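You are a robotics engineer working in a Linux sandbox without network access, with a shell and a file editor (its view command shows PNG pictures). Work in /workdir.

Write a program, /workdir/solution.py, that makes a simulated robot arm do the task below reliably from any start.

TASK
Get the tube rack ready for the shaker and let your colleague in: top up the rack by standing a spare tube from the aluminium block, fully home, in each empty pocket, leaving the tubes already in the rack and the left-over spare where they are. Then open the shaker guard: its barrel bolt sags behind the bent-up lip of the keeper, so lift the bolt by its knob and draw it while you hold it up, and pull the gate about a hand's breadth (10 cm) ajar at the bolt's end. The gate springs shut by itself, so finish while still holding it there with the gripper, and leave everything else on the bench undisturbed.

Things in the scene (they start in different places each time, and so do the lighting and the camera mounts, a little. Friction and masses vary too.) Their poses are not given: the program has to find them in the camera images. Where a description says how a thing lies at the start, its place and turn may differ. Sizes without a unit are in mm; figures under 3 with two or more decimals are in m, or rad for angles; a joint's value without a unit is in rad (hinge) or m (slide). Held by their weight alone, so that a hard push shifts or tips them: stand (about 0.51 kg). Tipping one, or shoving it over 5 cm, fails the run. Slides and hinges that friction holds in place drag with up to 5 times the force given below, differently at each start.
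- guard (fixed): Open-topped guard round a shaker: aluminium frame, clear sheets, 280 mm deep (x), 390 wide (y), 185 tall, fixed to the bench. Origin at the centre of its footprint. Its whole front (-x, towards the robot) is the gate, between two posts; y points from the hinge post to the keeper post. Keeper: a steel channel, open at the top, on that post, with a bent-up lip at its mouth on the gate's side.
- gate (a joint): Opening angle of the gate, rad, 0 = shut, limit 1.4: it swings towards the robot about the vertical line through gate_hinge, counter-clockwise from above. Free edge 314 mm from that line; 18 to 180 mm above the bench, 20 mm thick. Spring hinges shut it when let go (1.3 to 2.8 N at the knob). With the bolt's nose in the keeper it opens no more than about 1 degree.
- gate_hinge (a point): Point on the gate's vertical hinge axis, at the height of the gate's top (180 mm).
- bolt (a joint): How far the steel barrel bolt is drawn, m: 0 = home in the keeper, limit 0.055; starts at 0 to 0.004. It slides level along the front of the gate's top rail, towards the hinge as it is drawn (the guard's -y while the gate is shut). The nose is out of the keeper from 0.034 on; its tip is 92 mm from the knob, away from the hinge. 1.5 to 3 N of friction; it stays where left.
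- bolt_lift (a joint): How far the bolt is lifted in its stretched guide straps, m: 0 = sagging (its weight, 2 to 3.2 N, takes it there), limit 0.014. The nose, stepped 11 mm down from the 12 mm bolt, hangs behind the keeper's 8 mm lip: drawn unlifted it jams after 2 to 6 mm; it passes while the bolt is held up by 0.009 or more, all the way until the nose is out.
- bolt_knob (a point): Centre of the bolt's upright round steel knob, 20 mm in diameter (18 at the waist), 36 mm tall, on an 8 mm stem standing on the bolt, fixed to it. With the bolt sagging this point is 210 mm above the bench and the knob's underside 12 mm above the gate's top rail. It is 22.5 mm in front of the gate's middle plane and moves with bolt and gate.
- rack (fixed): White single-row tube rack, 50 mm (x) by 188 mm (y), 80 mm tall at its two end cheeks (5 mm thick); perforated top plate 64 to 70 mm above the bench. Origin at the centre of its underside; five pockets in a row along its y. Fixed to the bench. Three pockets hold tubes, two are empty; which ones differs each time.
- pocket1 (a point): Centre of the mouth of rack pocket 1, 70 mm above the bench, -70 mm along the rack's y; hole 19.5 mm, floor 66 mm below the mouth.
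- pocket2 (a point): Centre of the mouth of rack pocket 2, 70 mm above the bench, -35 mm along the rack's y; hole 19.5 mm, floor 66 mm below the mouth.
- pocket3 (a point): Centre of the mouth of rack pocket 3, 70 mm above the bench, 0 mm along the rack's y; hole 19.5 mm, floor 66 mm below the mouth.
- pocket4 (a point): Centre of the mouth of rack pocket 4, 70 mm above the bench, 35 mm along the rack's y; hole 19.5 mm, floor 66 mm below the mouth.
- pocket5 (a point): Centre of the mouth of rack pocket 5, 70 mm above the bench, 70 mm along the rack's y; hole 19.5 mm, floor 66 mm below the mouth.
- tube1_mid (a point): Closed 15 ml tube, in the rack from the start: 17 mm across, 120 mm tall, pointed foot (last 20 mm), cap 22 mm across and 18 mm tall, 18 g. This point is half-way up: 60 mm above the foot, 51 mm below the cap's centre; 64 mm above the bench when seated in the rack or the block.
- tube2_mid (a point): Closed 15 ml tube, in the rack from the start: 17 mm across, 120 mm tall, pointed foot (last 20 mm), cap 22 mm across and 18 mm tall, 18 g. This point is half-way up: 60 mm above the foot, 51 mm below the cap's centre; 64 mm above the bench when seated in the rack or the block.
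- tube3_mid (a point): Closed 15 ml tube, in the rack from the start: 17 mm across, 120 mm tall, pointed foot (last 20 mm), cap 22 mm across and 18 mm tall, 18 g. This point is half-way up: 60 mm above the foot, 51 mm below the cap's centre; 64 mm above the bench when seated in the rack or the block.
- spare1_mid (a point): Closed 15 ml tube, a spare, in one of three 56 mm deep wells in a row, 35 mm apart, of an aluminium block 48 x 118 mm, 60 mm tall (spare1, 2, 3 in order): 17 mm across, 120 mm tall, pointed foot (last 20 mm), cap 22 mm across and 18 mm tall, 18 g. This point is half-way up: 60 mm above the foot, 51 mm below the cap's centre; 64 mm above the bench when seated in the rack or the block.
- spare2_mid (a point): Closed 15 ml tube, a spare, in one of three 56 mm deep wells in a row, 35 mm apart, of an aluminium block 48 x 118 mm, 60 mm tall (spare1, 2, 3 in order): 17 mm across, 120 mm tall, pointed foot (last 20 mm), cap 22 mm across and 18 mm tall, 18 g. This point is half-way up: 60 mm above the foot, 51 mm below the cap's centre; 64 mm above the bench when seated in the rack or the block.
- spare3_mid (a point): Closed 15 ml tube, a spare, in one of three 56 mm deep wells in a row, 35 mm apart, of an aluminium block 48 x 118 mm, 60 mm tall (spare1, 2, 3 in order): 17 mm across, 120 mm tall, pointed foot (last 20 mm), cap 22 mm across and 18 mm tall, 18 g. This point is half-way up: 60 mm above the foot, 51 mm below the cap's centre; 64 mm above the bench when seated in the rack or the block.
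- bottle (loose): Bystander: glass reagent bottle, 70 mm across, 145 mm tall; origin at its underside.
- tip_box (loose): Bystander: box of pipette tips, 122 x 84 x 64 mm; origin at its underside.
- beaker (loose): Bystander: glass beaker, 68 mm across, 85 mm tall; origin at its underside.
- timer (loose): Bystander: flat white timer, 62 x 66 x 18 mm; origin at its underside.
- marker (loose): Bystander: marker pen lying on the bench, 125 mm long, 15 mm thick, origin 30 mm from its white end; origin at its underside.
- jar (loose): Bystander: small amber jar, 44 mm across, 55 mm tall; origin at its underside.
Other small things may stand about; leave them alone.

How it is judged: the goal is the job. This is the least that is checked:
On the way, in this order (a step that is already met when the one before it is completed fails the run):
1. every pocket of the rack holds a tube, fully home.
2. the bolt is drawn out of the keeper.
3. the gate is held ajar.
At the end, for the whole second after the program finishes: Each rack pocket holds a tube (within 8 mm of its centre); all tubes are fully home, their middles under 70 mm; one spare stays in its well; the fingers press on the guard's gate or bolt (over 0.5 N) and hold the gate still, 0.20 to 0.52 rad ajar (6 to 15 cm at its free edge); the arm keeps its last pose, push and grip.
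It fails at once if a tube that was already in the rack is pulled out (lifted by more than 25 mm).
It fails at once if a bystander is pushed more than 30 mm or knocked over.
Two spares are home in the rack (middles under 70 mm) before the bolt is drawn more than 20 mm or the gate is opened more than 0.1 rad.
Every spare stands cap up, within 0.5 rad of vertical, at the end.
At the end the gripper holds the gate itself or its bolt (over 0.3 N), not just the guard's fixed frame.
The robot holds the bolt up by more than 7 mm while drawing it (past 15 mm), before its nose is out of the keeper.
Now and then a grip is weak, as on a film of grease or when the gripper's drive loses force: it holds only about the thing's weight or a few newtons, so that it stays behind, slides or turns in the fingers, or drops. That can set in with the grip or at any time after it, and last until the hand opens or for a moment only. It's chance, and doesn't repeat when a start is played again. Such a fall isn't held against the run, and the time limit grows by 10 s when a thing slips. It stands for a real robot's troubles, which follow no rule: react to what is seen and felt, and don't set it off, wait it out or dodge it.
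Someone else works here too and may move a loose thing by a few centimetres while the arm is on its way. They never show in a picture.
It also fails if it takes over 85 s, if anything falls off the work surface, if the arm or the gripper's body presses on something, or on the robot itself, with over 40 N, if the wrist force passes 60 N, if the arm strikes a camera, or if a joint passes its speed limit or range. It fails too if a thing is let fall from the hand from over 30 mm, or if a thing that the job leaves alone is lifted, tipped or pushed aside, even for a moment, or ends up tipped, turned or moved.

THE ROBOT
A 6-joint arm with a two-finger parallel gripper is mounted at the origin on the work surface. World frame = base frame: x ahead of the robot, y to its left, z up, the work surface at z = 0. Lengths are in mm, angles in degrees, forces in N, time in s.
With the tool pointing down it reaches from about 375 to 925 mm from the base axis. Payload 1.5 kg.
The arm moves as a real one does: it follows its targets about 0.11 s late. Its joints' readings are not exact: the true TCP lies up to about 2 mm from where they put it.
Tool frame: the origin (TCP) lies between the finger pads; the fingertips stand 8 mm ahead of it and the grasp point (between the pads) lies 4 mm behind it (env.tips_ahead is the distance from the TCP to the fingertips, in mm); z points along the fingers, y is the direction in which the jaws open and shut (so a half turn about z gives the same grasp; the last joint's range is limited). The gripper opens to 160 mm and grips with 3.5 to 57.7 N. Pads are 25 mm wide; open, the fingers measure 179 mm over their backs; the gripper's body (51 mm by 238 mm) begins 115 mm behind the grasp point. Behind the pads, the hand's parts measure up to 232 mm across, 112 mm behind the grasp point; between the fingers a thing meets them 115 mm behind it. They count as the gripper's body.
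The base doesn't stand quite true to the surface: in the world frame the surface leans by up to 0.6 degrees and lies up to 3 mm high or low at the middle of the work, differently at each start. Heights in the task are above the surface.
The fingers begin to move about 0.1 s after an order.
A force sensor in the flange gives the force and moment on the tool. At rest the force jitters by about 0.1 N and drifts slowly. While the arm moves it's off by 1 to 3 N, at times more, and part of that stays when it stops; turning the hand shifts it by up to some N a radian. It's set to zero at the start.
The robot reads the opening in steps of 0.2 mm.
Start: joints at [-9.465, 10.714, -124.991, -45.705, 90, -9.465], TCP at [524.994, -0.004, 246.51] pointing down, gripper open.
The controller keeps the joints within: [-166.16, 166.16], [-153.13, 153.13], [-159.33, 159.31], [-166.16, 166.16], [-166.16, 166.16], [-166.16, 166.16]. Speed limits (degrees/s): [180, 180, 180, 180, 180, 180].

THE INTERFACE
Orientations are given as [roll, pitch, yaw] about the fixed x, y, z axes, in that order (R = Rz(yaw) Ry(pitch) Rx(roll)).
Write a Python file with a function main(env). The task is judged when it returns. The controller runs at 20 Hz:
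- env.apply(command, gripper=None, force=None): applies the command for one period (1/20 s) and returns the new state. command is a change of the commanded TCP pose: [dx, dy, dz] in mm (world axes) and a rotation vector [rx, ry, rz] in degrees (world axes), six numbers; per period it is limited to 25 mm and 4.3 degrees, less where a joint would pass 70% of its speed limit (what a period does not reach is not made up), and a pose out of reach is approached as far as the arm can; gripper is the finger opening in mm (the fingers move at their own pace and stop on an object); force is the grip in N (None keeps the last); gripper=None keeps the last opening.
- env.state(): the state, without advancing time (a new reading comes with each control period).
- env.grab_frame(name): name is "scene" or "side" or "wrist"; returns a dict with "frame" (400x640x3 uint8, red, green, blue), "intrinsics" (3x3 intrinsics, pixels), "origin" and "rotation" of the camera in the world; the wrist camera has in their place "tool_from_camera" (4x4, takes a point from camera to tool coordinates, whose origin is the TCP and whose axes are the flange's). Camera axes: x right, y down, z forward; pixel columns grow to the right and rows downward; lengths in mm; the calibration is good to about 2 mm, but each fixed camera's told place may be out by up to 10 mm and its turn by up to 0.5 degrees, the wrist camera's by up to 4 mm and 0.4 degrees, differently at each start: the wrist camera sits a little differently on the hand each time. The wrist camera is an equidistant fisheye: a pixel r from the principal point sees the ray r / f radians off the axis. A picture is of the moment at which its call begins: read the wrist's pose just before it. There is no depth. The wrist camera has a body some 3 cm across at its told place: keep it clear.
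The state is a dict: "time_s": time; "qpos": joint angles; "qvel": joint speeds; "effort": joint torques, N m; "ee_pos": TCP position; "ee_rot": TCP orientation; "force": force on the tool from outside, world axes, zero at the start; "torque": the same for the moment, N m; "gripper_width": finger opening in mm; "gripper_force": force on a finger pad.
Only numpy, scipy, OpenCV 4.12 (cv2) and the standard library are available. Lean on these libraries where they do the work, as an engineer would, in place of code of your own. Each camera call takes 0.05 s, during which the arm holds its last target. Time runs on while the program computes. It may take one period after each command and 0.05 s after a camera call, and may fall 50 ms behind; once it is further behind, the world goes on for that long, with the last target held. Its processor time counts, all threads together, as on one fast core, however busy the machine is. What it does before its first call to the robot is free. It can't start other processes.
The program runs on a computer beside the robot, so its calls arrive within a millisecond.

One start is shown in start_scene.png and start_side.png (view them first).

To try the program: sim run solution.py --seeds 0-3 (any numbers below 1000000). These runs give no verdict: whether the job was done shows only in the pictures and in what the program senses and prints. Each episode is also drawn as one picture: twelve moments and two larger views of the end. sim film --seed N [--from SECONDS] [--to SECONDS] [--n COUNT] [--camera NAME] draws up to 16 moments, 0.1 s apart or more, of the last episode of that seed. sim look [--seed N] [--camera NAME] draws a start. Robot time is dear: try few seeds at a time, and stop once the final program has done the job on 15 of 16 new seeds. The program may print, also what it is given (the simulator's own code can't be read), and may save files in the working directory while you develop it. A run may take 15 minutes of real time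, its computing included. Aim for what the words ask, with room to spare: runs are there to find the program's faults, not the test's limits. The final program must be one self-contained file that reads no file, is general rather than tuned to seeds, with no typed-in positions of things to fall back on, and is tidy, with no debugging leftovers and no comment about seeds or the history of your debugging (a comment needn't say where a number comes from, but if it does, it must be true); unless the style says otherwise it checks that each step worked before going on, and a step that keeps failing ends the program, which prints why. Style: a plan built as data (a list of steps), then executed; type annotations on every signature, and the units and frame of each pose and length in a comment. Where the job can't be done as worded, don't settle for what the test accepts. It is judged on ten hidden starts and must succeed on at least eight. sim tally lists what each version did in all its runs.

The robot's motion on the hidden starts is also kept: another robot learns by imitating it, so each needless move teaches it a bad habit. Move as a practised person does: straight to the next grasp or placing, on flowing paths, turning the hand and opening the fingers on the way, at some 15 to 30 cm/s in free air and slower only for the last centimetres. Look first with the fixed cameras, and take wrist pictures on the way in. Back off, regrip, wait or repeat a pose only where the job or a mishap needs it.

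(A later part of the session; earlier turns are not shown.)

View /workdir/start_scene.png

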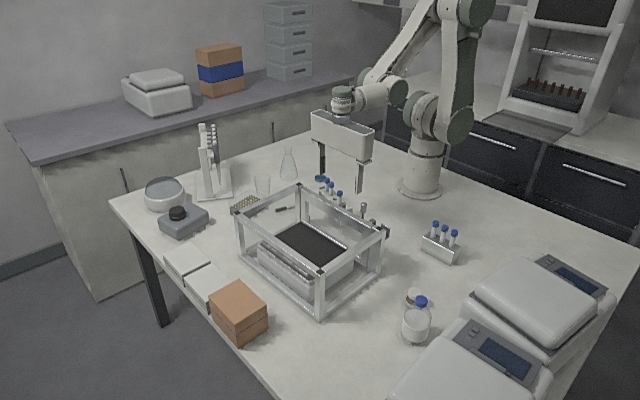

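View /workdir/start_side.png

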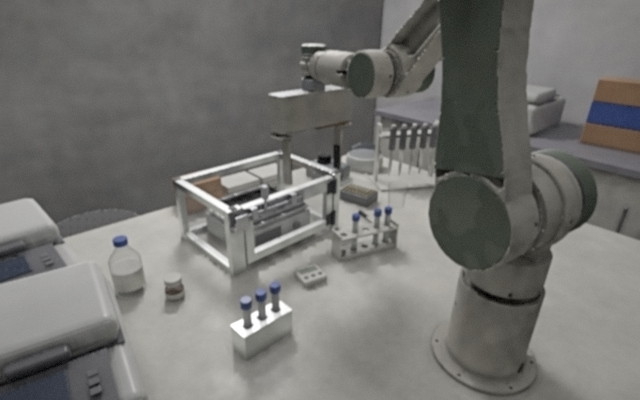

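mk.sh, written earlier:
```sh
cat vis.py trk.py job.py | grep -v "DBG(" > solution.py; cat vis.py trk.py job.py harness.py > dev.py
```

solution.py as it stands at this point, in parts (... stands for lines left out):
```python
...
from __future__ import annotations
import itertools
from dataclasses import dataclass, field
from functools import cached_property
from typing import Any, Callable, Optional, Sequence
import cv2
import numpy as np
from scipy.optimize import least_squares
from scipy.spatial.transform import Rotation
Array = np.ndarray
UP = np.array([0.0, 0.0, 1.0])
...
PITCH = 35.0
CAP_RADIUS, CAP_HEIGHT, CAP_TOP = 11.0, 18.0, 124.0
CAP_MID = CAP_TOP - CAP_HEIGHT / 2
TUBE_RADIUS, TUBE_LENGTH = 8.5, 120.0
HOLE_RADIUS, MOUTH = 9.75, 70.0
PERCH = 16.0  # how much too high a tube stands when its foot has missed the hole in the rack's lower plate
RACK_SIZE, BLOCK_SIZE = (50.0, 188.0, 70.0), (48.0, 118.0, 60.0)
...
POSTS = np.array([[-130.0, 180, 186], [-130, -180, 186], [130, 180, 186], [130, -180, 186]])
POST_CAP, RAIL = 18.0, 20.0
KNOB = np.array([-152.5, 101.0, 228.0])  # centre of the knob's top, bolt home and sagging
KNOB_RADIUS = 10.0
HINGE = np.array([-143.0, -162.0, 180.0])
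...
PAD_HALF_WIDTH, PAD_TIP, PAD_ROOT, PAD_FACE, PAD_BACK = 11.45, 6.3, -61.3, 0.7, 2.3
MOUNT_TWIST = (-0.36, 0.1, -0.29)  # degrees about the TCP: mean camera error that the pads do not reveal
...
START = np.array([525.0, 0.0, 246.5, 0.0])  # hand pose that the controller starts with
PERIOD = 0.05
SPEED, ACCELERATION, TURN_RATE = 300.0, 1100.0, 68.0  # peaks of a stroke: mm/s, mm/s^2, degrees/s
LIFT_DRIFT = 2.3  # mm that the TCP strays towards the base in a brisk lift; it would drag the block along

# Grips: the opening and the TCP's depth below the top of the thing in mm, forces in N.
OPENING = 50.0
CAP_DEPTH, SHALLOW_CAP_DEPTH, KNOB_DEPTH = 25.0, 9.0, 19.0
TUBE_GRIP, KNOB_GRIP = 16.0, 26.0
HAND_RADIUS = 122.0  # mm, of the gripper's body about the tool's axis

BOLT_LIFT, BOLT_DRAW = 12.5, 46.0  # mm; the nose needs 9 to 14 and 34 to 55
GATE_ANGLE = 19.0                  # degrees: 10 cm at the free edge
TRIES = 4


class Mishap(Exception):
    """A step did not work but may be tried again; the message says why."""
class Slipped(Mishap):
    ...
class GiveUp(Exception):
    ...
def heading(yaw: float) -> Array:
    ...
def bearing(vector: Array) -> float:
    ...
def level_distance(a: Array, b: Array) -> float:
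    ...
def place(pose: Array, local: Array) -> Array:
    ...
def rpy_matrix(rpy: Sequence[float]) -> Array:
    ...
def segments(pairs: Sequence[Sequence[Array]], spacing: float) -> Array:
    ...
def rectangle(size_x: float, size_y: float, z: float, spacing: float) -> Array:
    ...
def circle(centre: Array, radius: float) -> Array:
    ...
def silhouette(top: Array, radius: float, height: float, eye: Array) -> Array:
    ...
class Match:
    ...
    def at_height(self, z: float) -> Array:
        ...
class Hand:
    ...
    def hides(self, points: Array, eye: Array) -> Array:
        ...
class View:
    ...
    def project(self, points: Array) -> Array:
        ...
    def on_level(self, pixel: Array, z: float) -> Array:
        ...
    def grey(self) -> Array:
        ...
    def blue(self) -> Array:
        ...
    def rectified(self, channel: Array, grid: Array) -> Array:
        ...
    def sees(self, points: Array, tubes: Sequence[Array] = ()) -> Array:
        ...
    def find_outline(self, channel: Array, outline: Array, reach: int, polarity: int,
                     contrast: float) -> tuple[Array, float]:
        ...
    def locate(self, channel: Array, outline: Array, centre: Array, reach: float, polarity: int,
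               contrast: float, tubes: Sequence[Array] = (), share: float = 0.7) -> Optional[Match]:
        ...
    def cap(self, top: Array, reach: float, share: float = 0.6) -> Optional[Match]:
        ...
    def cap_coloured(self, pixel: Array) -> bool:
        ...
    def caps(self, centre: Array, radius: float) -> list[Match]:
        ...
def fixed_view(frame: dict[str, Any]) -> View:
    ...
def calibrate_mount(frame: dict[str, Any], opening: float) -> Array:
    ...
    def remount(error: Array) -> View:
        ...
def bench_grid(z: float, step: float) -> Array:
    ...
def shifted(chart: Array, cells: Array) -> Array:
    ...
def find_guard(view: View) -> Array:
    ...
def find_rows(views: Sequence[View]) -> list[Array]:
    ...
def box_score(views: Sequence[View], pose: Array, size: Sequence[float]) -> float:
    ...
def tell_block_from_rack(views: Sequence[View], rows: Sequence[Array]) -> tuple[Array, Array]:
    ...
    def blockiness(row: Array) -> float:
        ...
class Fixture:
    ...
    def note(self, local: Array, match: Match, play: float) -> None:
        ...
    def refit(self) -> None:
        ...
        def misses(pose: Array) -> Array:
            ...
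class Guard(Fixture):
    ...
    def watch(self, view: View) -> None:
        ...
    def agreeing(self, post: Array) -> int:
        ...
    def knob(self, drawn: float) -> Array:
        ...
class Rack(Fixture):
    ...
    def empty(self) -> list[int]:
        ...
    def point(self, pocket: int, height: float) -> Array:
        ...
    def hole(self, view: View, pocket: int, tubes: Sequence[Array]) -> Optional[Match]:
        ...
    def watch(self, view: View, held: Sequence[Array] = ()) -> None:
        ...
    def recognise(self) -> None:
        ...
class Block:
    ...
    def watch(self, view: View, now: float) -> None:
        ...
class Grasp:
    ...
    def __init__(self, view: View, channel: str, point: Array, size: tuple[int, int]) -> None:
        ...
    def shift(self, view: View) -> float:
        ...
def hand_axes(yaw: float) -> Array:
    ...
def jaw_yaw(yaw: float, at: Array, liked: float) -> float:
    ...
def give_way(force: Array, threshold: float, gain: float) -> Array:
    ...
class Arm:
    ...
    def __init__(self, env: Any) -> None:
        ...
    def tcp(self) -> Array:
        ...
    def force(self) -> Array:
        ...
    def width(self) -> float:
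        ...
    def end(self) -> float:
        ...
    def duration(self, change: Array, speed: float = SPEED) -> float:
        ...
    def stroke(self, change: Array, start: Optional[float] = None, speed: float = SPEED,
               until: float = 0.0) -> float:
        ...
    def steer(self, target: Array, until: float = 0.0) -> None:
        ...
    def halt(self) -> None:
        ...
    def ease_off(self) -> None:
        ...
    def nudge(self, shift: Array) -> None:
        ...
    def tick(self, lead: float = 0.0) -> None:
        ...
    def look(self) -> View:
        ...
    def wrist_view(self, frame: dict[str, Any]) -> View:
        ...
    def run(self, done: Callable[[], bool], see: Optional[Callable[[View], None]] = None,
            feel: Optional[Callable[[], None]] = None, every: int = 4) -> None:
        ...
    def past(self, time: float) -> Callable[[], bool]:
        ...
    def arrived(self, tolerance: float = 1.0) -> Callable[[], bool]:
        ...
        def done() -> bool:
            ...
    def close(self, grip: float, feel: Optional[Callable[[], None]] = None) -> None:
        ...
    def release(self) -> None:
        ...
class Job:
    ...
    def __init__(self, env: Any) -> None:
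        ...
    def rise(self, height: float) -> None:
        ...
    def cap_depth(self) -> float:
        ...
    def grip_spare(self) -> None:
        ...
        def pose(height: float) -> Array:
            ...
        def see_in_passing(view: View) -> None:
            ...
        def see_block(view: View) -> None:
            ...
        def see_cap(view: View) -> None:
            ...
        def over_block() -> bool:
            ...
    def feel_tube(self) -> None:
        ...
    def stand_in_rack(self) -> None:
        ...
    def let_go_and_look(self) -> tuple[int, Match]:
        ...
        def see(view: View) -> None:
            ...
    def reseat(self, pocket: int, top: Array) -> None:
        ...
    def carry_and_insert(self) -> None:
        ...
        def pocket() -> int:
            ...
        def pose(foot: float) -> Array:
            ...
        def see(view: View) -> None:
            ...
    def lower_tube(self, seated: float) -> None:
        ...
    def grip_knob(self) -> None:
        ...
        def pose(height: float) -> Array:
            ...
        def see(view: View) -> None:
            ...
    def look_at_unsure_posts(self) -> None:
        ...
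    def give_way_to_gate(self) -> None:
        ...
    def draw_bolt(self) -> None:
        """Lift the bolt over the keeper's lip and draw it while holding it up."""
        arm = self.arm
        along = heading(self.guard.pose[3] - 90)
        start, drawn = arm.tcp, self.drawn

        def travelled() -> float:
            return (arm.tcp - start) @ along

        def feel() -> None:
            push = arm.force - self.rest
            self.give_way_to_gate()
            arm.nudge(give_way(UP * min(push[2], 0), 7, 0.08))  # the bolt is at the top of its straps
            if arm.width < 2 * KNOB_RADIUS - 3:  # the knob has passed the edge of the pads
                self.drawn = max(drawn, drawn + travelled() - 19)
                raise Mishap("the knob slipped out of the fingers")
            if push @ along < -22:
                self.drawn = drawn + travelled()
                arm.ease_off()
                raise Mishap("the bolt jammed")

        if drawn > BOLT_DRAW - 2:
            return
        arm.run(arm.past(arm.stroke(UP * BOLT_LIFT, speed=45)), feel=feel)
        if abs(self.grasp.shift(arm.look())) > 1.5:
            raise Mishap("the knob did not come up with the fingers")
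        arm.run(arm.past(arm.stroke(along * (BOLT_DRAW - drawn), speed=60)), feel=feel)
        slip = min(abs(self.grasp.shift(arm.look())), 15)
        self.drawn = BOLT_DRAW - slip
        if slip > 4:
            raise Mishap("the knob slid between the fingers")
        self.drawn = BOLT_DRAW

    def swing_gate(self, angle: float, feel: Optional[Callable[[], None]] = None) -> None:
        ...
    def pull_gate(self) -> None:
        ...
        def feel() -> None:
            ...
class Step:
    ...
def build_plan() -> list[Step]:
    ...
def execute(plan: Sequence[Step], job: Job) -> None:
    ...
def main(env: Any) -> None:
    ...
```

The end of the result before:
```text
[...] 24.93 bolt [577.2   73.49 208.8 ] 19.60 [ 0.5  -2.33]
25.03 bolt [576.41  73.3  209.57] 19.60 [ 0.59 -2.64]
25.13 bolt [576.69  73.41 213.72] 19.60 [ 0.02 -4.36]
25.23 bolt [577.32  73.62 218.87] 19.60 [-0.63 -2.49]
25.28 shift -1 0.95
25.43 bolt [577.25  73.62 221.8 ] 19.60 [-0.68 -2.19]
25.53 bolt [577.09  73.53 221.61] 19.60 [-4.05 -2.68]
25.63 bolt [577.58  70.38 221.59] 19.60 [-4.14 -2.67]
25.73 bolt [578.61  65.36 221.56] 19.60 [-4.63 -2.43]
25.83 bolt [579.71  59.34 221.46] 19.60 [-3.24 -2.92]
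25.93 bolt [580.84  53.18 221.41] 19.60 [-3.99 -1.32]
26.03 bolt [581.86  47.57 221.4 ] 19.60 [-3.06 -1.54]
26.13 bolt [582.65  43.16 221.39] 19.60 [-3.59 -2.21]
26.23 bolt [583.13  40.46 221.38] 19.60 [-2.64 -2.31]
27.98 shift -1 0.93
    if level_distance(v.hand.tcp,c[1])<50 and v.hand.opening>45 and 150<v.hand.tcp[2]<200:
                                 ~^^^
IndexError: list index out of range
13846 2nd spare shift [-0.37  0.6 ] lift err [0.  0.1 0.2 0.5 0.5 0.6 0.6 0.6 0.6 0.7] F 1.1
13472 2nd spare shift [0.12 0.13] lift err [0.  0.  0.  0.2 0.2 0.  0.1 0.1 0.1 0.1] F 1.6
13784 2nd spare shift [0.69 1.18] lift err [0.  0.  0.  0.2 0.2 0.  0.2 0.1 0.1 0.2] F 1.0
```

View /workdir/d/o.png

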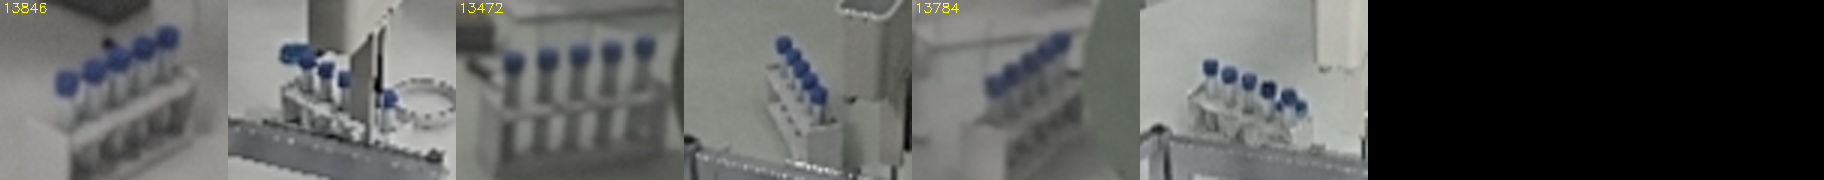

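```bash
cd /workdir; sed -i 's/if drawn > BOLT_DRAW - 2:/if drawn > BOLT_DRAW - 6:  # a new grip on a bolt that is already out/' job.py; sed -i 's/BOLT_LIFT, BOLT_DRAW = 12.5, 46.0/BOLT_LIFT, BOLT_DRAW = 12.5, 47.0/' vis.py; bash mk.sh; wc -l solution.py; awk 'length>120' solution.py; sed -n '1,70p;335,700p' solution.py
```

```bash
cd /workdir; sed -n '700,1100p' solution.py
```

```text
1123 solution.py
"""Top up the tube rack from the block, then draw the guard's bolt and hold its gate ajar.

Lengths are in mm, angles in degrees, forces in N and times in s. Points are in the world
(robot base) frame unless a comment says otherwise. A thing's pose is [x, y, z, yaw] of its
origin; a hand pose is [x, y, z, yaw] of the TCP, with the fingers pointing down.
"""
from __future__ import annotations

import itertools
from dataclasses import dataclass, field
from functools import cached_property
from typing import Any, Callable, Optional, Sequence

import cv2
import numpy as np
from scipy.optimize import least_squares
from scipy.spatial.transform import Rotation

Array = np.ndarray
UP = np.array([0.0, 0.0, 1.0])

# Tubes, rack and block: mm; heights are above the bench, with the tube seated.
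PITCH = 35.0
CAP_RADIUS, CAP_HEIGHT, CAP_TOP = 11.0, 18.0, 124.0
CAP_MID = CAP_TOP - CAP_HEIGHT / 2
TUBE_RADIUS, TUBE_LENGTH = 8.5, 120.0
HOLE_RADIUS, MOUTH = 9.75, 70.0
PERCH = 16.0  # how much too high a tube stands when its foot has missed the hole in the rack's lower plate
RACK_SIZE, BLOCK_SIZE = (50.0, 188.0, 70.0), (48.0, 118.0, 60.0)

# Guard: mm, guard frame. The posts carry dark square end caps.
POSTS = np.array([[-130.0, 180, 186], [-130, -180, 186], [130, 180, 186], [130, -180, 186]])
POST_CAP, RAIL = 18.0, 20.0
KNOB = np.array([-152.5, 101.0, 228.0])  # centre of the knob's top, bolt home and sagging
KNOB_RADIUS = 10.0
HINGE = np.array([-143.0, -162.0, 180.0])

# Dark face of a finger pad: mm, tool frame; y is counted outwards from half the opening.
PAD_HALF_WIDTH, PAD_TIP, PAD_ROOT, PAD_FACE, PAD_BACK = 11.45, 6.3, -61.3, 0.7, 2.3
MOUNT_TWIST = (-0.36, 0.1, -0.29)  # degrees about the TCP: mean camera error that the pads do not reveal

# Motion.
START = np.array([525.0, 0.0, 246.5, 0.0])  # hand pose that the controller starts with
PERIOD = 0.05
SPEED, ACCELERATION, TURN_RATE = 300.0, 1100.0, 68.0  # peaks of a stroke: mm/s, mm/s^2, degrees/s
LIFT_DRIFT = 2.3  # mm that the TCP strays towards the base in a brisk lift; it would drag the block along

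# Grips: the opening and the TCP's depth below the top of the thing in mm, forces in N.
OPENING = 50.0
CAP_DEPTH, SHALLOW_CAP_DEPTH, KNOB_DEPTH = 25.0, 9.0, 19.0
TUBE_GRIP, KNOB_GRIP = 16.0, 26.0
HAND_RADIUS = 122.0  # mm, of the gripper's body about the tool's axis

BOLT_LIFT, BOLT_DRAW = 12.5, 47.0  # mm; the nose needs 9 to 14 and 34 to 55
GATE_ANGLE = 19.0                  # degrees: 10 cm at the free edge
TRIES = 4


class Mishap(Exception):
    """A step did not work but may be tried again; the message says why."""


class Slipped(Mishap):
    """The tube is no longer between the fingers."""


class GiveUp(Exception):
    """The job cannot be finished; the message says why."""


    spots /= spots + 0.2
    gx, gy = np.gradient(chart)
    best = (0.0, np.zeros(4))
    for yaw in np.arange(-60, 61, 2.0):
        c, s, _ = heading(yaw).astype(np.float32)
        slopes = np.abs(c * gx + s * gy), np.abs(c * gy - s * gx)
        level = (slopes[0] - slopes[1]) / (slopes[0] + slopes[1] + 0.04)
        pose = np.array([0, 0, 0, yaw])
        score = sum(shifted(spots, post / step) for post in place(pose, POSTS)) / len(POSTS)
        for grow in (RAIL, -RAIL):
            rails = rectangle(2 * POSTS[2, 0] + grow, 2 * POSTS[2, 1] + grow, 0, 65)
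            for point, ahead in zip(*rails):
                sign = 1 if point[0] == ahead[0] else -1
                score += shifted(level, place(pose, point) / step) * (sign * 0.7 / rails.shape[1])
        cell = np.unravel_index(score.argmax(), score.shape)
        if score[cell] > best[0]:
            best = (score[cell], np.r_[grid[cell][:2], 0, yaw])
    if best[0] < 0.6:
        raise GiveUp("the guard is not in sight")
    return best[1]


def find_rows(views: Sequence[View]) -> list[Array]:
    """The two rows of three caps, each as a rough pose followed by its length in pitches.

    A row runs along its y, and its origin is on the bench midway between its end caps.
    """
    step = 6.0
    grid = bench_grid(CAP_MID, step)
    charts = []
    for view in views:
        chart = view.rectified(view.blue, grid)
        charts.append(np.clip(cv2.morphologyEx(chart, cv2.MORPH_TOPHAT, np.ones((6, 6))), 0, 0.3))
    patterns = [(0, 1, 2), (0, 1, 3), (0, 2, 3), (0, 1, 4), (0, 2, 4), (0, 3, 4)]
    slack = cv2.getStructuringElement(cv2.MORPH_ELLIPSE, (5, 5))  # the cameras disagree a little
    best, poses = np.zeros(grid.shape[:2], np.float32), np.zeros(grid.shape[:2] + (2,))
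    for yaw in np.arange(-90, 90, 7.5):
        cells = heading(yaw + 90) * PITCH / step
        slots = [{k: shifted(chart, cells * k / 2) for k in range(-4, 5)} for chart in charts]
        for pattern in patterns:
            rows = []
            for slot in slots:
                a, b, c = (slot[2 * k - pattern[2]] for k in pattern)
                between = sum(slot[2 * k - pattern[2] + (1 if k < pattern[2] else -1)] for k in pattern)
                rows.append(cv2.dilate(cv2.min(cv2.min(a, b), c) + 0.3 * (a + b + c) - 0.1 * between, slack))
            score = cv2.GaussianBlur(cv2.min(*rows) + 0.3 * (rows[0] + rows[1]), (3, 3), 0)
            better = score > best
            best[better], poses[better] = score[better], (yaw, pattern[2])
    found = []
    for _ in range(2):
        cell = np.unravel_index(best.argmax(), best.shape)
        if best[cell] < 0.1:
            raise GiveUp("two rows of three tubes are not in sight")
        found.append(np.r_[grid[cell][:2], 0, poses[cell]])
        best[np.linalg.norm(grid - grid[cell], axis=-1) < 170] = 0
    return found


def box_score(views: Sequence[View], pose: Array, size: Sequence[float]) -> float:
    """How well the outline of a box of `size` (mm) at `pose` shows in the pictures."""
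    total = 0.0
    for view in views:
        foot = place(pose, rectangle(size[0], size[1], 0, 8))
        outwards = np.cross(foot[1] - foot[0], UP)
        facing = (outwards * (view.eye - foot[0])).sum(axis=1) > 0
        outline = np.concatenate([foot + UP * size[2], foot[:, facing]], axis=1)
        total += view.find_outline(view.grey, outline, 9, 0, 0.03)[1]
    return total


def tell_block_from_rack(views: Sequence[View], rows: Sequence[Array]) -> tuple[Array, Array]:
    """Of two rows of caps, the one that stands in the block and the one that stands in the rack."""
    def blockiness(row: Array) -> float:
        spare = 4 - row[4]  # pockets beyond the end caps
        centres = [place(row, np.array([0, k * PITCH, 0])) for k in np.arange(spare + 1) - spare / 2]
        as_rack = max(box_score(views, np.r_[centre, row[3]], RACK_SIZE) for centre in centres)
        return box_score(views, row, BLOCK_SIZE) - as_rack - 0.2 * (row[4] > 2)

    rack, block = sorted(rows, key=blockiness)
    return block[:4], rack[:4]


# ---------------------------------------------------------------- tracking, wrist camera

@dataclass
class Fixture:
    """A thing fixed to the bench, whose pose is fitted to all sightings of its landmarks."""
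    pose: Array
    sightings: list[tuple[Array, Match, float]] = field(default_factory=list)

    def note(self, local: Array, match: Match, play: float) -> None:
        """Record a sighting of the landmark at `local` (own frame), which may be `play` mm out of place."""
        spread = np.hypot(play, 0.7 * (np.linalg.norm(match.point - match.eye) / 300) ** 3)
        self.sightings.append((local, match, spread))

    def refit(self) -> None:
        local, matches, spread = zip(*self.sightings[-90:])
        local, spread = np.array(local), np.array(spread)[:, None]
        eyes = np.array([m.eye for m in matches])
        rays = np.array([m.point for m in matches]) - eyes
        start = self.pose

        def misses(pose: Array) -> Array:
            points = place(pose, local)
            seen = eyes + rays * (points[:, 2:] - eyes[:, 2:]) / rays[:, 2:]
            return np.r_[((seen - points)[:, :2] / spread).ravel(), pose[2] / 1.5, (pose[3] - start[3]) / 5]

        self.pose = least_squares(misses, start, loss="soft_l1", max_nfev=15, xtol=1e-5).x


class Guard(Fixture):
    """The guard, known by the dark caps of its two front posts."""

    def watch(self, view: View) -> None:
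        """Refine the pose from the caps of the two front posts."""
        before = len(self.sightings)
        for post in POSTS[:2]:
            outline = place(self.pose, rectangle(POST_CAP, POST_CAP, 0, 2.5) + post)
            reach = 6 if self.agreeing(post) >= 3 else 34
            match = view.locate(view.grey, outline, place(self.pose, post), reach, 1, 0.06, share=0.9)
            if match and match.score > 0.42:
                self.note(post, match, 0.5)
        if len(self.sightings) > before:
            self.refit()

    def agreeing(self, post: Array) -> int:
        """Number of sightings that put `post` where the pose does."""
        point = place(self.pose, post)
        return sum(level_distance(match.at_height(point[2]), point) < 4
                   for local, match, _ in self.sightings if local[1] == post[1])

    def knob(self, drawn: float) -> Array:
        """Top of the sagging knob with the gate shut and the bolt drawn by `drawn` mm."""
        return place(self.pose, KNOB - [0, drawn, 0])


@dataclass
class Rack(Fixture):
    """The rack; pockets are numbered -2 to 2 along its y once it has been recognised."""
    tubes: list[int] = field(default_factory=list)   # pockets that were full at the start
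    filled: list[int] = field(default_factory=list)  # pockets filled since
    glimpses: list[tuple[View, list[Match]]] = field(default_factory=list)

    def empty(self) -> list[int]:
        return [k for k in range(-2, 3) if k not in self.tubes + self.filled]

    def point(self, pocket: int, height: float) -> Array:
        return place(self.pose, np.array([0, pocket * PITCH, height]))

    def hole(self, view: View, pocket: int, tubes: Sequence[Array]) -> Optional[Match]:
        mouth = self.point(pocket, MOUTH)
        return view.locate(view.grey, circle(mouth, HOLE_RADIUS), mouth, 3, 0, 0.02, tubes, 0.6)

    def watch(self, view: View, held: Sequence[Array] = ()) -> None:
        """Refine the pose from the caps and the empty holes; `held` lists the cap top in the hand."""
        if not self.tubes:
            caps = view.caps(self.point(0, CAP_TOP), 125)
            if caps:
                self.glimpses.append((view, caps))
                self.recognise()
            return
        before = len(self.sightings)
        tops = [self.point(k, CAP_TOP) for k in self.tubes + self.filled]
        for pocket, top in zip(self.tubes, tops):
            match = view.cap(top, 5, share=0.9) if view.sees(top[None], held)[0] else None
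            if match:
                self.note(np.array([0, pocket * PITCH, CAP_TOP]), match, 2.0)
        for pocket in self.empty():
            match = self.hole(view, pocket, tops + list(held))
            if match and match.score > 0.3:
                self.note(np.array([0, pocket * PITCH, MOUTH]), match, 0.3)
        if len(self.sightings) > before:
            self.refit()

    def recognise(self) -> None:
        """Find three caps on the pockets' pitch, then the two holes that complete the row of five."""
        clusters: list[list[Match]] = []
        for match in itertools.chain.from_iterable(caps for _, caps in self.glimpses):
            near = [c for c in clusters if level_distance(c[-1].point, match.point) < 12]
            if near:
                near[0].append(match)
            else:
                clusters.append([match])
        best = (5.0, None)
        for trio in itertools.permutations(clusters, 3):
            a, b, c = (np.median([m.point for m in cluster], axis=0) for cluster in trio)
            middle, last = round(level_distance(a, b) / PITCH), round(level_distance(a, c) / PITCH)
            if 0 < middle < last <= 4:
                error = max(level_distance(b, a + (c - a) * middle / last),
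                            abs(level_distance(a, c) - last * PITCH))
                if error < best[0]:
                    best = (error, (trio, (0, middle, last), np.r_[a[:2], 0, bearing(c - a) - 90]))
        if best[1] is None:
            return
        trio, slots, pose = best[1]
        row = Rack(pose)
        for cluster, slot in zip(trio, slots):
            for match in cluster:
                row.note(np.array([0, slot * PITCH, CAP_TOP]), match, 2.0)
        row.refit()
        tops = [row.point(k, CAP_TOP) for k in slots]
        evidence = {}
        for slot in set(range(slots[2] - 4, 5)) - set(slots):
            matches = [row.hole(view, slot, tops) for view, _ in self.glimpses[-4:]]
            scores = sorted(m.score for m in matches if m)[-2:]
            evidence[slot] = np.mean(scores) - 0.22 if scores else 0.0
        windows = sorted((sum(evidence.get(centre + k, 0) for k in range(-2, 3)), centre)
                         for centre in range(slots[2] - 2, 3))
        if len(windows) > 1 and windows[-1][0] - windows[-2][0] < 0.15:
            return
        centre = windows[-1][1]
        self.pose = np.r_[row.point(centre, 0), row.pose[3]]
        self.sightings = [(local - [0, centre * PITCH, 0], m, spread) for local, m, spread in row.sightings]
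        self.tubes, self.glimpses = [k - centre for k in slots], []


@dataclass
class Block:
    """The loose block, known by the cap top of the next spare and the yaw of its row."""
    spare: Array
    yaw: float          # from the other spares towards the next one
    seen_at: float = -np.inf

    def watch(self, view: View, now: float) -> None:
        """Take the cap at the camera's end of the row, wherever the block stands now."""
        along = heading(self.yaw)
        tops = sorted((m.point for m in view.caps(self.spare - along * PITCH / 2, 105)), key=lambda p: -p @ along)
        if not tops or not view.sees(np.array([tops[0] + along * PITCH]))[0]:
            return
        gap = level_distance(tops[0], tops[-1])
        if len(tops) > 1 and abs(gap - PITCH * round(gap / PITCH)) < 5 and (tops[0] - tops[-1]) @ along > 0.7 * gap:
            self.yaw += (bearing(tops[0] - tops[-1]) - self.yaw + 180) % 360 - 180
        self.spare, self.seen_at = tops[0], now


class Grasp:
    """Remembers how a thing looks between the fingers, to tell how far it has slid since."""

    def __init__(self, view: View, channel: str, point: Array, size: tuple[int, int]) -> None:
        self.channel, self.size = channel, size  # size of the remembered patch, pixels
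        self.pixel = tuple(view.project(point))
        self.scale = np.linalg.norm(point - view.eye) / view.intrinsics[0, 0]  # mm per pixel
        self.patch = cv2.getRectSubPix(getattr(view, channel), size, self.pixel)

    def shift(self, view: View) -> float:
        """Apparent shift in mm towards the camera's side of the hand; infinite if the thing is gone."""
        reach = 26
        strip = cv2.getRectSubPix(getattr(view, self.channel), (self.size[0] + 6, self.size[1] + 2 * reach), self.pixel)
        _, score, _, (_, row) = cv2.minMaxLoc(cv2.matchTemplate(strip, self.patch, cv2.TM_CCOEFF_NORMED))
        return (reach - row) * self.scale if score > 0.5 else np.inf


# ---------------------------------------------------------------- the arm

def hand_axes(yaw: float) -> Array:
    """Tool axes in the world, with the fingers pointing down and the hand at `yaw` degrees."""
    return rpy_matrix([180, 0, yaw])


def jaw_yaw(yaw: float, at: Array, liked: float) -> float:
    """`yaw` or a half turn of it: the one nearest `liked` that keeps the last joint in range at the point `at`."""
    options = [y for y in yaw + 180 * np.arange(-2, 3) if abs(bearing(at) - 10 - y) < 160]
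    return min(options, key=lambda y: abs(y - liked))


def give_way(force: Array, threshold: float, gain: float) -> Array:
    """Shift in mm, for one period, that yields by `gain` mm/N to what `force` has over `threshold` N."""
    size = np.linalg.norm(force)
    return force / size * min(gain * (size - threshold), 0.7) if size > threshold else np.zeros(3)


class Arm:
    """Moves the hand along overlapping smooth strokes, so that corners and corrections blend."""

    def __init__(self, env: Any) -> None:
        self.env, self.state = env, env.state()
        self.sent, self.goal = START.copy(), START.copy()
        self.strokes: list[tuple[float, float, Array]] = []  # start time, duration, change of hand pose
        self.clock = 0.0
        self.opening: Optional[float] = None
        self.grip: Optional[float] = None
        frame = env.grab_frame("wrist")
        self.mount = calibrate_mount(frame, self.width)
        self.first_view = self.wrist_view(frame)

    @property
    def tcp(self) -> Array:
        return np.asarray(self.state["ee_pos"])

    @property
    def force(self) -> Array:
        return np.asarray(self.state["force"])

    @property
    def width(self) -> float:
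        return self.state["gripper_width"]

    @property
    def end(self) -> float:
        """When the last stroke ends."""
        return max([start + duration for start, duration, _ in self.strokes] + [self.clock])

    def duration(self, change: Array, speed: float = SPEED) -> float:
        length = np.linalg.norm(change[:3])
        return np.pi / 2 * max(length / speed, np.sqrt(2 * length / ACCELERATION),
                               abs(change[3]) / TURN_RATE, 0.12)

    def stroke(self, change: Array, start: Optional[float] = None, speed: float = SPEED,
               until: float = 0.0) -> float:
        """Add a stroke that begins at `start` (default now) and lasts at least `until`; returns its end."""
        change = np.pad(change, (0, 4 - len(change)))
        start = self.clock if start is None else max(start, self.clock)
        duration = max(self.duration(change, speed), until - start)
        self.strokes.append((start, duration, change))
        self.goal = self.goal + change
        return start + duration

    def steer(self, target: Array, until: float = 0.0) -> None:
        """Bend the motion under way so that it ends at the hand pose `target`."""
        if np.abs(target - self.goal).max() > 0.15:
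            self.stroke(target - self.goal, until=until)

    def halt(self) -> None:
        """Drop what is left of the strokes."""
        self.strokes, self.goal = [], self.sent.copy()

    def ease_off(self) -> None:
        """Stop and stop pushing: aim for where the TCP is now."""
        self.strokes, self.goal = [], np.r_[self.tcp, self.sent[3]]

    def nudge(self, shift: Array) -> None:
        """Shift the whole remaining path at once by `shift` mm."""
        self.goal[:3] += shift

    def tick(self, lead: float = 0.0) -> None:
        """Send one period of the motion, `lead` s ahead of time."""
        self.clock += PERIOD
        self.strokes = [s for s in self.strokes if s[0] + s[1] > self.clock]
        wanted = self.goal.copy()
        for start, duration, change in self.strokes:
            wanted -= change * (1 + np.cos(np.pi * np.clip((self.clock + lead - start) / duration, 0, 1))) / 2
        step = wanted - self.sent
        wrist_turn = abs(step[3] - bearing(wanted) + bearing(self.sent))
        step /= max(1.0, np.linalg.norm(step[:3]) / 23, abs(step[3]) / 4.2, wrist_turn / 5.8)
        self.sent = self.sent + step
        self.state = self.env.apply(np.r_[step[:3], 0, 0, step[3]], self.opening, self.grip)

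    def look(self) -> View:
        """Take a wrist picture."""
        self.state = self.env.state()
        self.clock += PERIOD
        return self.wrist_view(self.env.grab_frame("wrist"))

    def wrist_view(self, frame: dict[str, Any]) -> View:
        axes = rpy_matrix(self.state["ee_rot"])
        return View(frame["frame"], frame["intrinsics"], self.tcp + axes @ self.mount[:3, 3],
                    axes @ self.mount[:3, :3], Hand(self.tcp, axes, self.width))

    def run(self, done: Callable[[], bool], see: Optional[Callable[[View], None]] = None,
            feel: Optional[Callable[[], None]] = None, every: int = 4) -> None:
        """Move on until `done`, passing a picture to `see` after `every` periods and calling `feel` after each."""
        for count in itertools.count(1):
            if done():
                return
            picture = see is not None and count % every == 0
            self.tick(PERIOD / 2 if picture else 0.0)
```

```text
            self.tick(PERIOD / 2 if picture else 0.0)
            if feel:
                feel()
            if picture:
                see(self.look())

    def past(self, time: float) -> Callable[[], bool]:
        return lambda: self.clock >= time - 1e-6

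    def arrived(self, tolerance: float = 1.0) -> Callable[[], bool]:
        """True once the strokes are over and the TCP has caught up, or has had ample time to."""
        deadline = [np.inf]

        def done() -> bool:
            deadline[0] = np.inf if self.strokes else min(deadline[0], self.clock + 0.4)
            return not self.strokes and (np.linalg.norm(self.tcp - self.goal[:3]) < tolerance
                                         or self.clock >= deadline[0])
        return done

    def close(self, grip: float, feel: Optional[Callable[[], None]] = None) -> None:
        """Shut the fingers until they stop."""
        self.opening, self.grip = 0.0, grip
        widths = []
        for _ in range(30):
            self.tick()
            if feel:
                feel()
            widths.append(self.width)
            if len(widths) > 4 and widths[-2] - widths[-1] < 0.3:
                return

    def release(self) -> None:
        """Open the fingers far enough to move off."""
        self.opening, deadline = OPENING, self.clock + 1.0
        self.run(lambda: self.width > 2 * CAP_RADIUS + 8 or self.clock > deadline)


# ---------------------------------------------------------------- the job

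class Job:
    """What is known about the bench, and the steps of the job."""

    def __init__(self, env: Any) -> None:
        self.arm = Arm(env)
        views = [fixed_view(env.grab_frame(name)) for name in ("scene", "side")]
        self.guard = Guard(find_guard(views[0]))
        self.guard.watch(self.arm.first_view)
        block, rack = tell_block_from_rack(views, find_rows(views))
        self.rack = Rack(rack)
        # The camera's side of the hand faces the rack, so that it sees the pockets on the way there.
        yaw = min(block[3] + 90, block[3] - 90, key=lambda y: heading(y) @ (block - rack)[:3])
        self.block = Block(block[:3] + heading(yaw) * PITCH + UP * CAP_TOP, yaw)
        self.grasp: Optional[Grasp] = None
        self.held = np.zeros(3)    # top of the held cap when it was gripped, tool frame
        self.taken_from: Optional[Array] = None  # cap top of a spare that was gripped but is not yet in the rack
        self.rest = np.zeros(3)    # force reading before the knob was gripped
        self.drawn = 2.0           # how far the bolt is drawn
        self.gate_angle = 0.0

    def rise(self, height: float) -> None:
        """Let go and start rising to a TCP `height`; returns once the fingers are clear of the caps."""
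        arm = self.arm
        arm.release()
        arm.stroke(UP * (height - arm.goal[2]))
        arm.run(lambda: arm.sent[2] > CAP_TOP + 30)

    # ---- tubes

    def cap_depth(self) -> float:
        """A deep grip leaves a tube room to slide, but takes the gripper's body lower than the knob's top."""
        knob = self.guard.knob(self.drawn)
        stops = [self.block.spare] + [self.rack.point(k, 0) for k in self.rack.empty()]
        near = min(level_distance(knob, stop) for stop in stops) < HAND_RADIUS + KNOB_RADIUS + 20
        return SHALLOW_CAP_DEPTH if near else CAP_DEPTH

    def grip_spare(self) -> None:
        """Go to the next spare and grip its cap, with the jaws across the row."""
        arm, block, rack = self.arm, self.block, self.rack

        def pose(height: float) -> Array:
            """Hand pose `height` mm above the top of the spare's cap."""
            return np.r_[block.spare + UP * height, jaw_yaw(block.yaw, block.spare, block.yaw)]

        def see_in_passing(view: View) -> None:
            self.guard.watch(view)
            rack.watch(view)

        def see_block(view: View) -> None:
            self.guard.watch(view)
            block.watch(view, arm.clock)
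            arm.steer(pose(hover), until=min(arrival, arm.clock + 0.6))

        def see_cap(view: View) -> None:
            if arm.tcp[2] > block.spare[2] + 25:
                block.watch(view, arm.clock)
            elif match := view.cap(block.spare, 8):
                block.spare, block.seen_at = match.point, arm.clock
            if level_distance(block.spare, arm.goal) > 8 or arm.clock - block.seen_at > 0.3:
                raise Mishap("the block has moved")
            arm.steer(np.r_[block.spare[:2], arm.goal[2:]])

        def over_block() -> bool:
            return arm.clock - block.seen_at < 0.3 and np.linalg.norm((arm.sent - arm.goal)[[0, 1, 3]]) < 8

        hover, block.seen_at = 60.0, -np.inf
        far = level_distance(arm.tcp, block.spare) > 100
        self.rise(max(arm.goal[2], pose(hover + 25 * far)[2]))
        arrival = arm.stroke((pose(hover) - arm.goal) * [1, 1, 0, 1])
        arm.stroke(pose(hover) - arm.goal, start=arrival - 1.0, until=arrival + 0.2)
        arm.run(lambda: rack.tubes or arm.clock > arrival - 0.9, see_in_passing)
        arm.run(lambda: level_distance(arm.sent, arm.goal) < 55)
        arm.run(lambda: over_block() or arm.clock > arrival + 2, see_block, every=3)
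        if not over_block():
            raise Mishap("no spare is in sight at the block")
        if self.taken_from is not None and level_distance(block.spare, self.taken_from) > PITCH / 2:
            raise GiveUp("a spare has fallen, and stands neither in its well nor in the rack")

        arm.stroke(pose(-self.cap_depth()) - arm.goal, speed=140)
        arm.run(arm.past(arm.end), see_cap, every=3)
        arm.run(arm.arrived())
        arm.close(TUBE_GRIP)
        if abs(arm.width - 2 * CAP_RADIUS) > 2.5:
            raise Mishap(f"the fingers closed to {arm.width:.0f} mm, not on a cap")
        view, self.taken_from = arm.look(), block.spare
        self.held = (block.spare - arm.tcp) @ view.hand.axes * [1, 0, 1]
        self.grasp = Grasp(view, "blue", block.spare - 4 * UP, (22, 54))

    def feel_tube(self) -> None:
        if self.arm.width < 2 * TUBE_RADIUS - 3:
            raise Slipped("the tube slipped out of the fingers")

    def stand_in_rack(self) -> None:
        """Take the gripped spare to an empty pocket, leave it there and make sure that it is home."""
        arm, rack = self.arm, self.rack
        try:
            self.carry_and_insert()
        except Slipped:
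            arm.halt()
            if level_distance(arm.tcp, rack.pose) > 200:
                raise
        for _ in range(TRIES):
            pocket, cap = self.let_go_and_look()
            if level_distance(cap.point, rack.point(pocket, CAP_TOP)) < 6.5:
                rack.filled.append(pocket)
                self.taken_from = None
                self.block.spare = self.block.spare - heading(self.block.yaw) * PITCH
                return
            print("Seating a tube that leans in its pocket.")
            self.reseat(pocket, cap.at_height(rack.point(pocket, CAP_TOP + PERCH)[2]))
        raise GiveUp("a tube will not go fully home in its pocket")

    def let_go_and_look(self) -> tuple[int, Match]:
        """Open and rise; returns the pocket, so far empty, over which a cap now shows, and that cap."""
        arm, rack = self.arm, self.rack
        found: list[tuple[int, Match]] = []

        def see(view: View) -> None:
            for pocket in rack.empty() if rack.tubes else []:
                top = rack.point(pocket, CAP_TOP)
                match = view.cap(top, 7) or next(iter(view.caps(top, 24)), None)
                if match:
                    found.append((pocket, match))

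        arm.release()
        if arm.tcp[2] > CAP_TOP + 12:  # the tube came down by itself: it needs time to settle
            arm.run(arm.past(arm.clock + 0.4))
        end = arm.stroke(UP * max(0.0, CAP_TOP + 85 - arm.goal[2]))
        arm.run(lambda: found or arm.clock > end + 0.6, see, every=3)
        if not found:
            raise Mishap("the tube is not in the rack")
        return found[0]

    def reseat(self, pocket: int, top: Array) -> None:
        """Grip the leaning tube whose cap top is at `top`, bring it upright and lower it again."""
        arm, rack = self.arm, self.rack
        upright = rack.point(pocket, CAP_TOP + PERCH - SHALLOW_CAP_DEPTH)
        yaw = jaw_yaw(rack.pose[3] + 90, upright, arm.goal[3])
        lean = heading(yaw) * ((top - upright) @ heading(yaw))  # closing takes out the lean across the row
        arm.opening = OPENING + 12
        arm.stroke((np.r_[upright + lean, yaw] - arm.goal) * [1, 1, 0, 1])
        arm.stroke(UP * (upright[2] - arm.goal[2]), start=arm.end - 0.2, speed=120)
        arm.run(arm.arrived())
        arm.close(TUBE_GRIP / 2)
        arm.run(arm.past(arm.stroke(2 * UP - lean, speed=40)))
        if arm.width > 2 * TUBE_RADIUS - 3:
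            self.lower_tube(upright[2] - PERCH)

    def carry_and_insert(self) -> None:
        """Carry the tube to the nearest empty pocket and lower it to the floor."""
        arm, rack = self.arm, self.rack
        top = self.held.copy()  # top of the cap, tool frame

        def pocket() -> int:
            return min(rack.empty(), key=lambda k: level_distance(rack.point(k, 0), self.block.spare))

        def pose(foot: float) -> Array:
            """Hand pose that puts the tube's foot over the pocket, `foot` mm above the bench."""
            yaw = jaw_yaw(rack.pose[3] + 90, rack.pose, arm.goal[3])
            point = rack.point(pocket(), foot) if rack.tubes else rack.point(0, foot) - short * heading(yaw)
            return np.r_[point + UP * TUBE_LENGTH - hand_axes(yaw) @ top + swing * heading(yaw), yaw]

        def see(view: View) -> None:
            shift = self.grasp.shift(view)
            if -1.5 < shift < np.inf:  # a shift this way means that the cap has slid towards the fingertips
                sight = self.held - arm.mount[:3, 3]
                angle = np.arctan2(-sight[0], sight[2]) - shift * (shift > 1) / np.linalg.norm(sight)
                top[2] = arm.mount[2, 3] - sight[0] / np.tan(angle)
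            self.guard.watch(view)
            rack.watch(view, [view.hand.tcp + view.hand.axes @ top])
            arm.steer(pose(foot), until=min(arrival, arm.clock + 0.6))

        foot, swing, short = CAP_TOP + 16, 0.0, 45.0
        arm.nudge(LIFT_DRIFT * heading(bearing(arm.tcp)))
        arm.stroke(UP * (pose(foot)[2] - arm.goal[2]), speed=230)
        arm.run(lambda: arm.sent[2] > pose(CAP_TOP - 35)[2], feel=self.feel_tube)
        arrival = arm.stroke(pose(foot) - arm.goal)
        arm.run(arm.past(arm.clock + 0.3), see, self.feel_tube, every=5)
        arm.run(lambda: level_distance(arm.sent, rack.pose) < 230 or level_distance(arm.sent, arm.goal) < 130,
                feel=self.feel_tube)
        arm.run(lambda: rack.tubes or arm.clock > arrival, see, self.feel_tube, every=3)
        short = 120.0  # if the empty pockets are still unknown, go to where the camera sees the whole rack
        arm.run(lambda: rack.tubes or arm.clock > arrival + 2, see, self.feel_tube)
        if not rack.tubes:
            raise GiveUp("cannot tell which pockets are empty")
        arm.run(lambda: level_distance(arm.sent, arm.goal) < 10, see, self.feel_tube, every=5)

        # A tube that has turned between the pads has its foot off along them: `swing` mm makes up for that.
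        foot = MOUTH + 4
        for swing in (0.0, 8.0, -8.0, 16.0, -16.0):
            end = arm.stroke(pose(foot) - arm.goal, speed=150)
            arm.run(arm.past(end - 0.3), see, self.feel_tube, every=3)
            seated = pose(CAP_TOP - TUBE_LENGTH)[2]
            self.lower_tube(seated)
            if arm.tcp[2] < seated + 11:
                return
            foot = MOUTH + 14
            arm.stroke(UP * (pose(foot)[2] - arm.goal[2]), speed=120)
            arm.run(arm.arrived(4), feel=self.feel_tube)
        raise GiveUp("the tube keeps catching on its way into the pocket")

    def lower_tube(self, seated: float) -> None:
        """Lower the tube, giving way sideways, until something stops it or the TCP is well past height `seated`."""
        arm = self.arm
        free = [arm.force]
        end = arm.stroke(UP * (seated + 10 - arm.goal[2]), speed=80)
        arm.stroke(UP * -22, start=end - 0.45, speed=22)
        while arm.strokes:
            arm.tick()
            self.feel_tube()
            if arm.tcp[2] > seated + MOUTH + 4:
                free.append(arm.force)
                continue
            push = arm.force - np.mean(free[-4:], axis=0)
            arm.nudge(give_way(push * [1, 1, 0], 1.5, 0.08))
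            if push[2] > (3.5 if arm.tcp[2] < seated + 11 else 8):
                arm.ease_off()
                arm.nudge(1.5 * UP)
                return

    # ---- guard

    def grip_knob(self) -> None:
        """Go to the bolt's knob and grip it, with the jaws across the gate."""
        arm, guard = self.arm, self.guard

        def pose(height: float) -> Array:
            """Hand pose `height` mm above the top of the knob."""
            top = guard.knob(self.drawn)
            return np.r_[top + UP * height, jaw_yaw(guard.pose[3] + 90, top, arm.goal[3])]

        def see(view: View) -> None:
            guard.watch(view)
            arm.steer(pose(hover), until=min(arrival, arm.clock + 0.6))

        hover = 35.0
        if arm.tcp[2] > POSTS[0, 2] and level_distance(arm.tcp, pose(0)) < 60:
            arm.release()  # a second try: the open fingers slide along the gate, either side of the knob
        else:
            self.rise(pose(hover)[2])
            self.look_at_unsure_posts()
            arrival = arm.stroke(pose(hover) - arm.goal, until=arm.end + 0.6)
            arm.run(lambda: level_distance(arm.sent, arm.goal) < 90)
            arm.run(lambda: level_distance(arm.sent, arm.goal) < 7, see)
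        arm.stroke(pose(-KNOB_DEPTH) - arm.goal, speed=110)
        arm.run(arm.arrived())
        self.rest = arm.force
        arm.close(KNOB_GRIP, self.give_way_to_gate)
        if abs(arm.width - 2 * KNOB_RADIUS) > 3:
            self.drawn = max(2.0, self.drawn - 16)  # after a slip, the bolt may have stayed further behind
            raise Mishap(f"the fingers closed to {arm.width:.0f} mm, not on the knob")
        self.grasp = Grasp(arm.look(), "grey", guard.knob(self.drawn), (22, 34))

    def look_at_unsure_posts(self) -> None:
        """Take the camera over a front post if the pictures so far have not pinned it down."""
        arm, guard = self.arm, self.guard
        for post in POSTS[:2]:
            if guard.agreeing(post) < 2:
                yaw = arm.goal[3]
                above = np.r_[place(guard.pose, post) + 90 * UP - 70 * heading(yaw), yaw]
                end = arm.stroke(above - arm.goal, start=arm.end - 0.3)
                arm.run(lambda: guard.agreeing(post) >= 3 or arm.clock > end + 0.6, guard.watch)
                if guard.agreeing(post) < 2:
                    raise Mishap("a front post of the guard is not in sight")

    def give_way_to_gate(self) -> None:
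        """Yield across the shut gate, which the keeper holds."""
        across = heading(self.guard.pose[3])
        self.arm.nudge(give_way(across * ((self.arm.force - self.rest) @ across), 2.5, 0.05))

    def draw_bolt(self) -> None:
        """Lift the bolt over the keeper's lip and draw it while holding it up."""
        arm = self.arm
        along = heading(self.guard.pose[3] - 90)
        start, drawn = arm.tcp, self.drawn

        def travelled() -> float:
            return (arm.tcp - start) @ along

        def feel() -> None:
            push = arm.force - self.rest
            self.give_way_to_gate()
            arm.nudge(give_way(UP * min(push[2], 0), 7, 0.08))  # the bolt is at the top of its straps
            if arm.width < 2 * KNOB_RADIUS - 3:  # the knob has passed the edge of the pads
                self.drawn = max(drawn, drawn + travelled() - 19)
                raise Mishap("the knob slipped out of the fingers")
            if push @ along < -22:
                self.drawn = drawn + travelled()
                arm.ease_off()
                raise Mishap("the bolt jammed")

        if drawn > BOLT_DRAW - 6:  # a new grip on a bolt that is already out
            return
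        arm.run(arm.past(arm.stroke(UP * BOLT_LIFT, speed=45)), feel=feel)
        if abs(self.grasp.shift(arm.look())) > 1.5:
            raise Mishap("the knob did not come up with the fingers")
        arm.run(arm.past(arm.stroke(along * (BOLT_DRAW - drawn), speed=60)), feel=feel)
        slip = min(abs(self.grasp.shift(arm.look())), 15)
        self.drawn = BOLT_DRAW - slip
        if slip > 4:
            raise Mishap("the knob slid between the fingers")
        self.drawn = BOLT_DRAW

    def swing_gate(self, angle: float, feel: Optional[Callable[[], None]] = None) -> None:
        """Take the hand round the hinge, turning with the gate, until that is open by `angle` degrees."""
        arm = self.arm
        hinge, first = place(self.guard.pose, HINGE), self.gate_angle
        spoke = np.r_[(arm.goal[:3] - hinge)[:2], 0]
        start = arm.goal.copy()
        for share in np.linspace(0, 1, 8 + int(abs(angle - first)))[1:]:
            turn = (angle - first) * (1 - np.cos(np.pi * share)) / 2
            arm.goal = start + np.r_[rpy_matrix([0, 0, turn]) @ spoke - spoke, turn]
            self.gate_angle = first + turn
            arm.tick()
            if feel:
                feel()
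        arm.run(arm.arrived(), feel=feel)

    def pull_gate(self) -> None:
        """Pull the gate ajar and stay there; after a mishap, first let it back against the frame."""
        arm = self.arm
        width = arm.width

        def feel() -> None:
            pull = (arm.force - self.rest) @ heading(self.guard.pose[3] + self.gate_angle)
            if pull > 16:
                raise Mishap("the gate does not open")
            if abs(arm.width - width) > 3:
                raise Mishap("the fingers lost their hold on the knob")

        try:
            self.swing_gate(GATE_ANGLE, feel)
            if 7 < abs(self.grasp.shift(arm.look())) < np.inf:
                raise Mishap("the knob is sliding out of the fingers")
        except Mishap:
            if arm.width < 2 * KNOB_RADIUS - 3:  # the gate has sprung shut: come back above the knob
                self.rise(arm.goal[2] + 50)
            self.swing_gate(0.0)
            raise


# ---------------------------------------------------------------- the plan

@dataclass(frozen=True)
class Step:
    """One step of the plan; after a mishap the plan resumes `back` steps before it."""
    name: str
    action: Callable[[Job], None]
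    back: int = 0


def build_plan() -> list[Step]:
    plan = []
    for which in ("first", "second"):
        plan += [Step(f"grip the {which} spare", Job.grip_spare),
                 Step(f"stand the {which} spare in the rack", Job.stand_in_rack, back=1)]
    return plan + [Step("grip the bolt's knob", Job.grip_knob),
                   Step("lift and draw the bolt", Job.draw_bolt, back=1),
                   Step("pull the gate ajar", Job.pull_gate, back=2)]


def execute(plan: Sequence[Step], job: Job) -> None:
```

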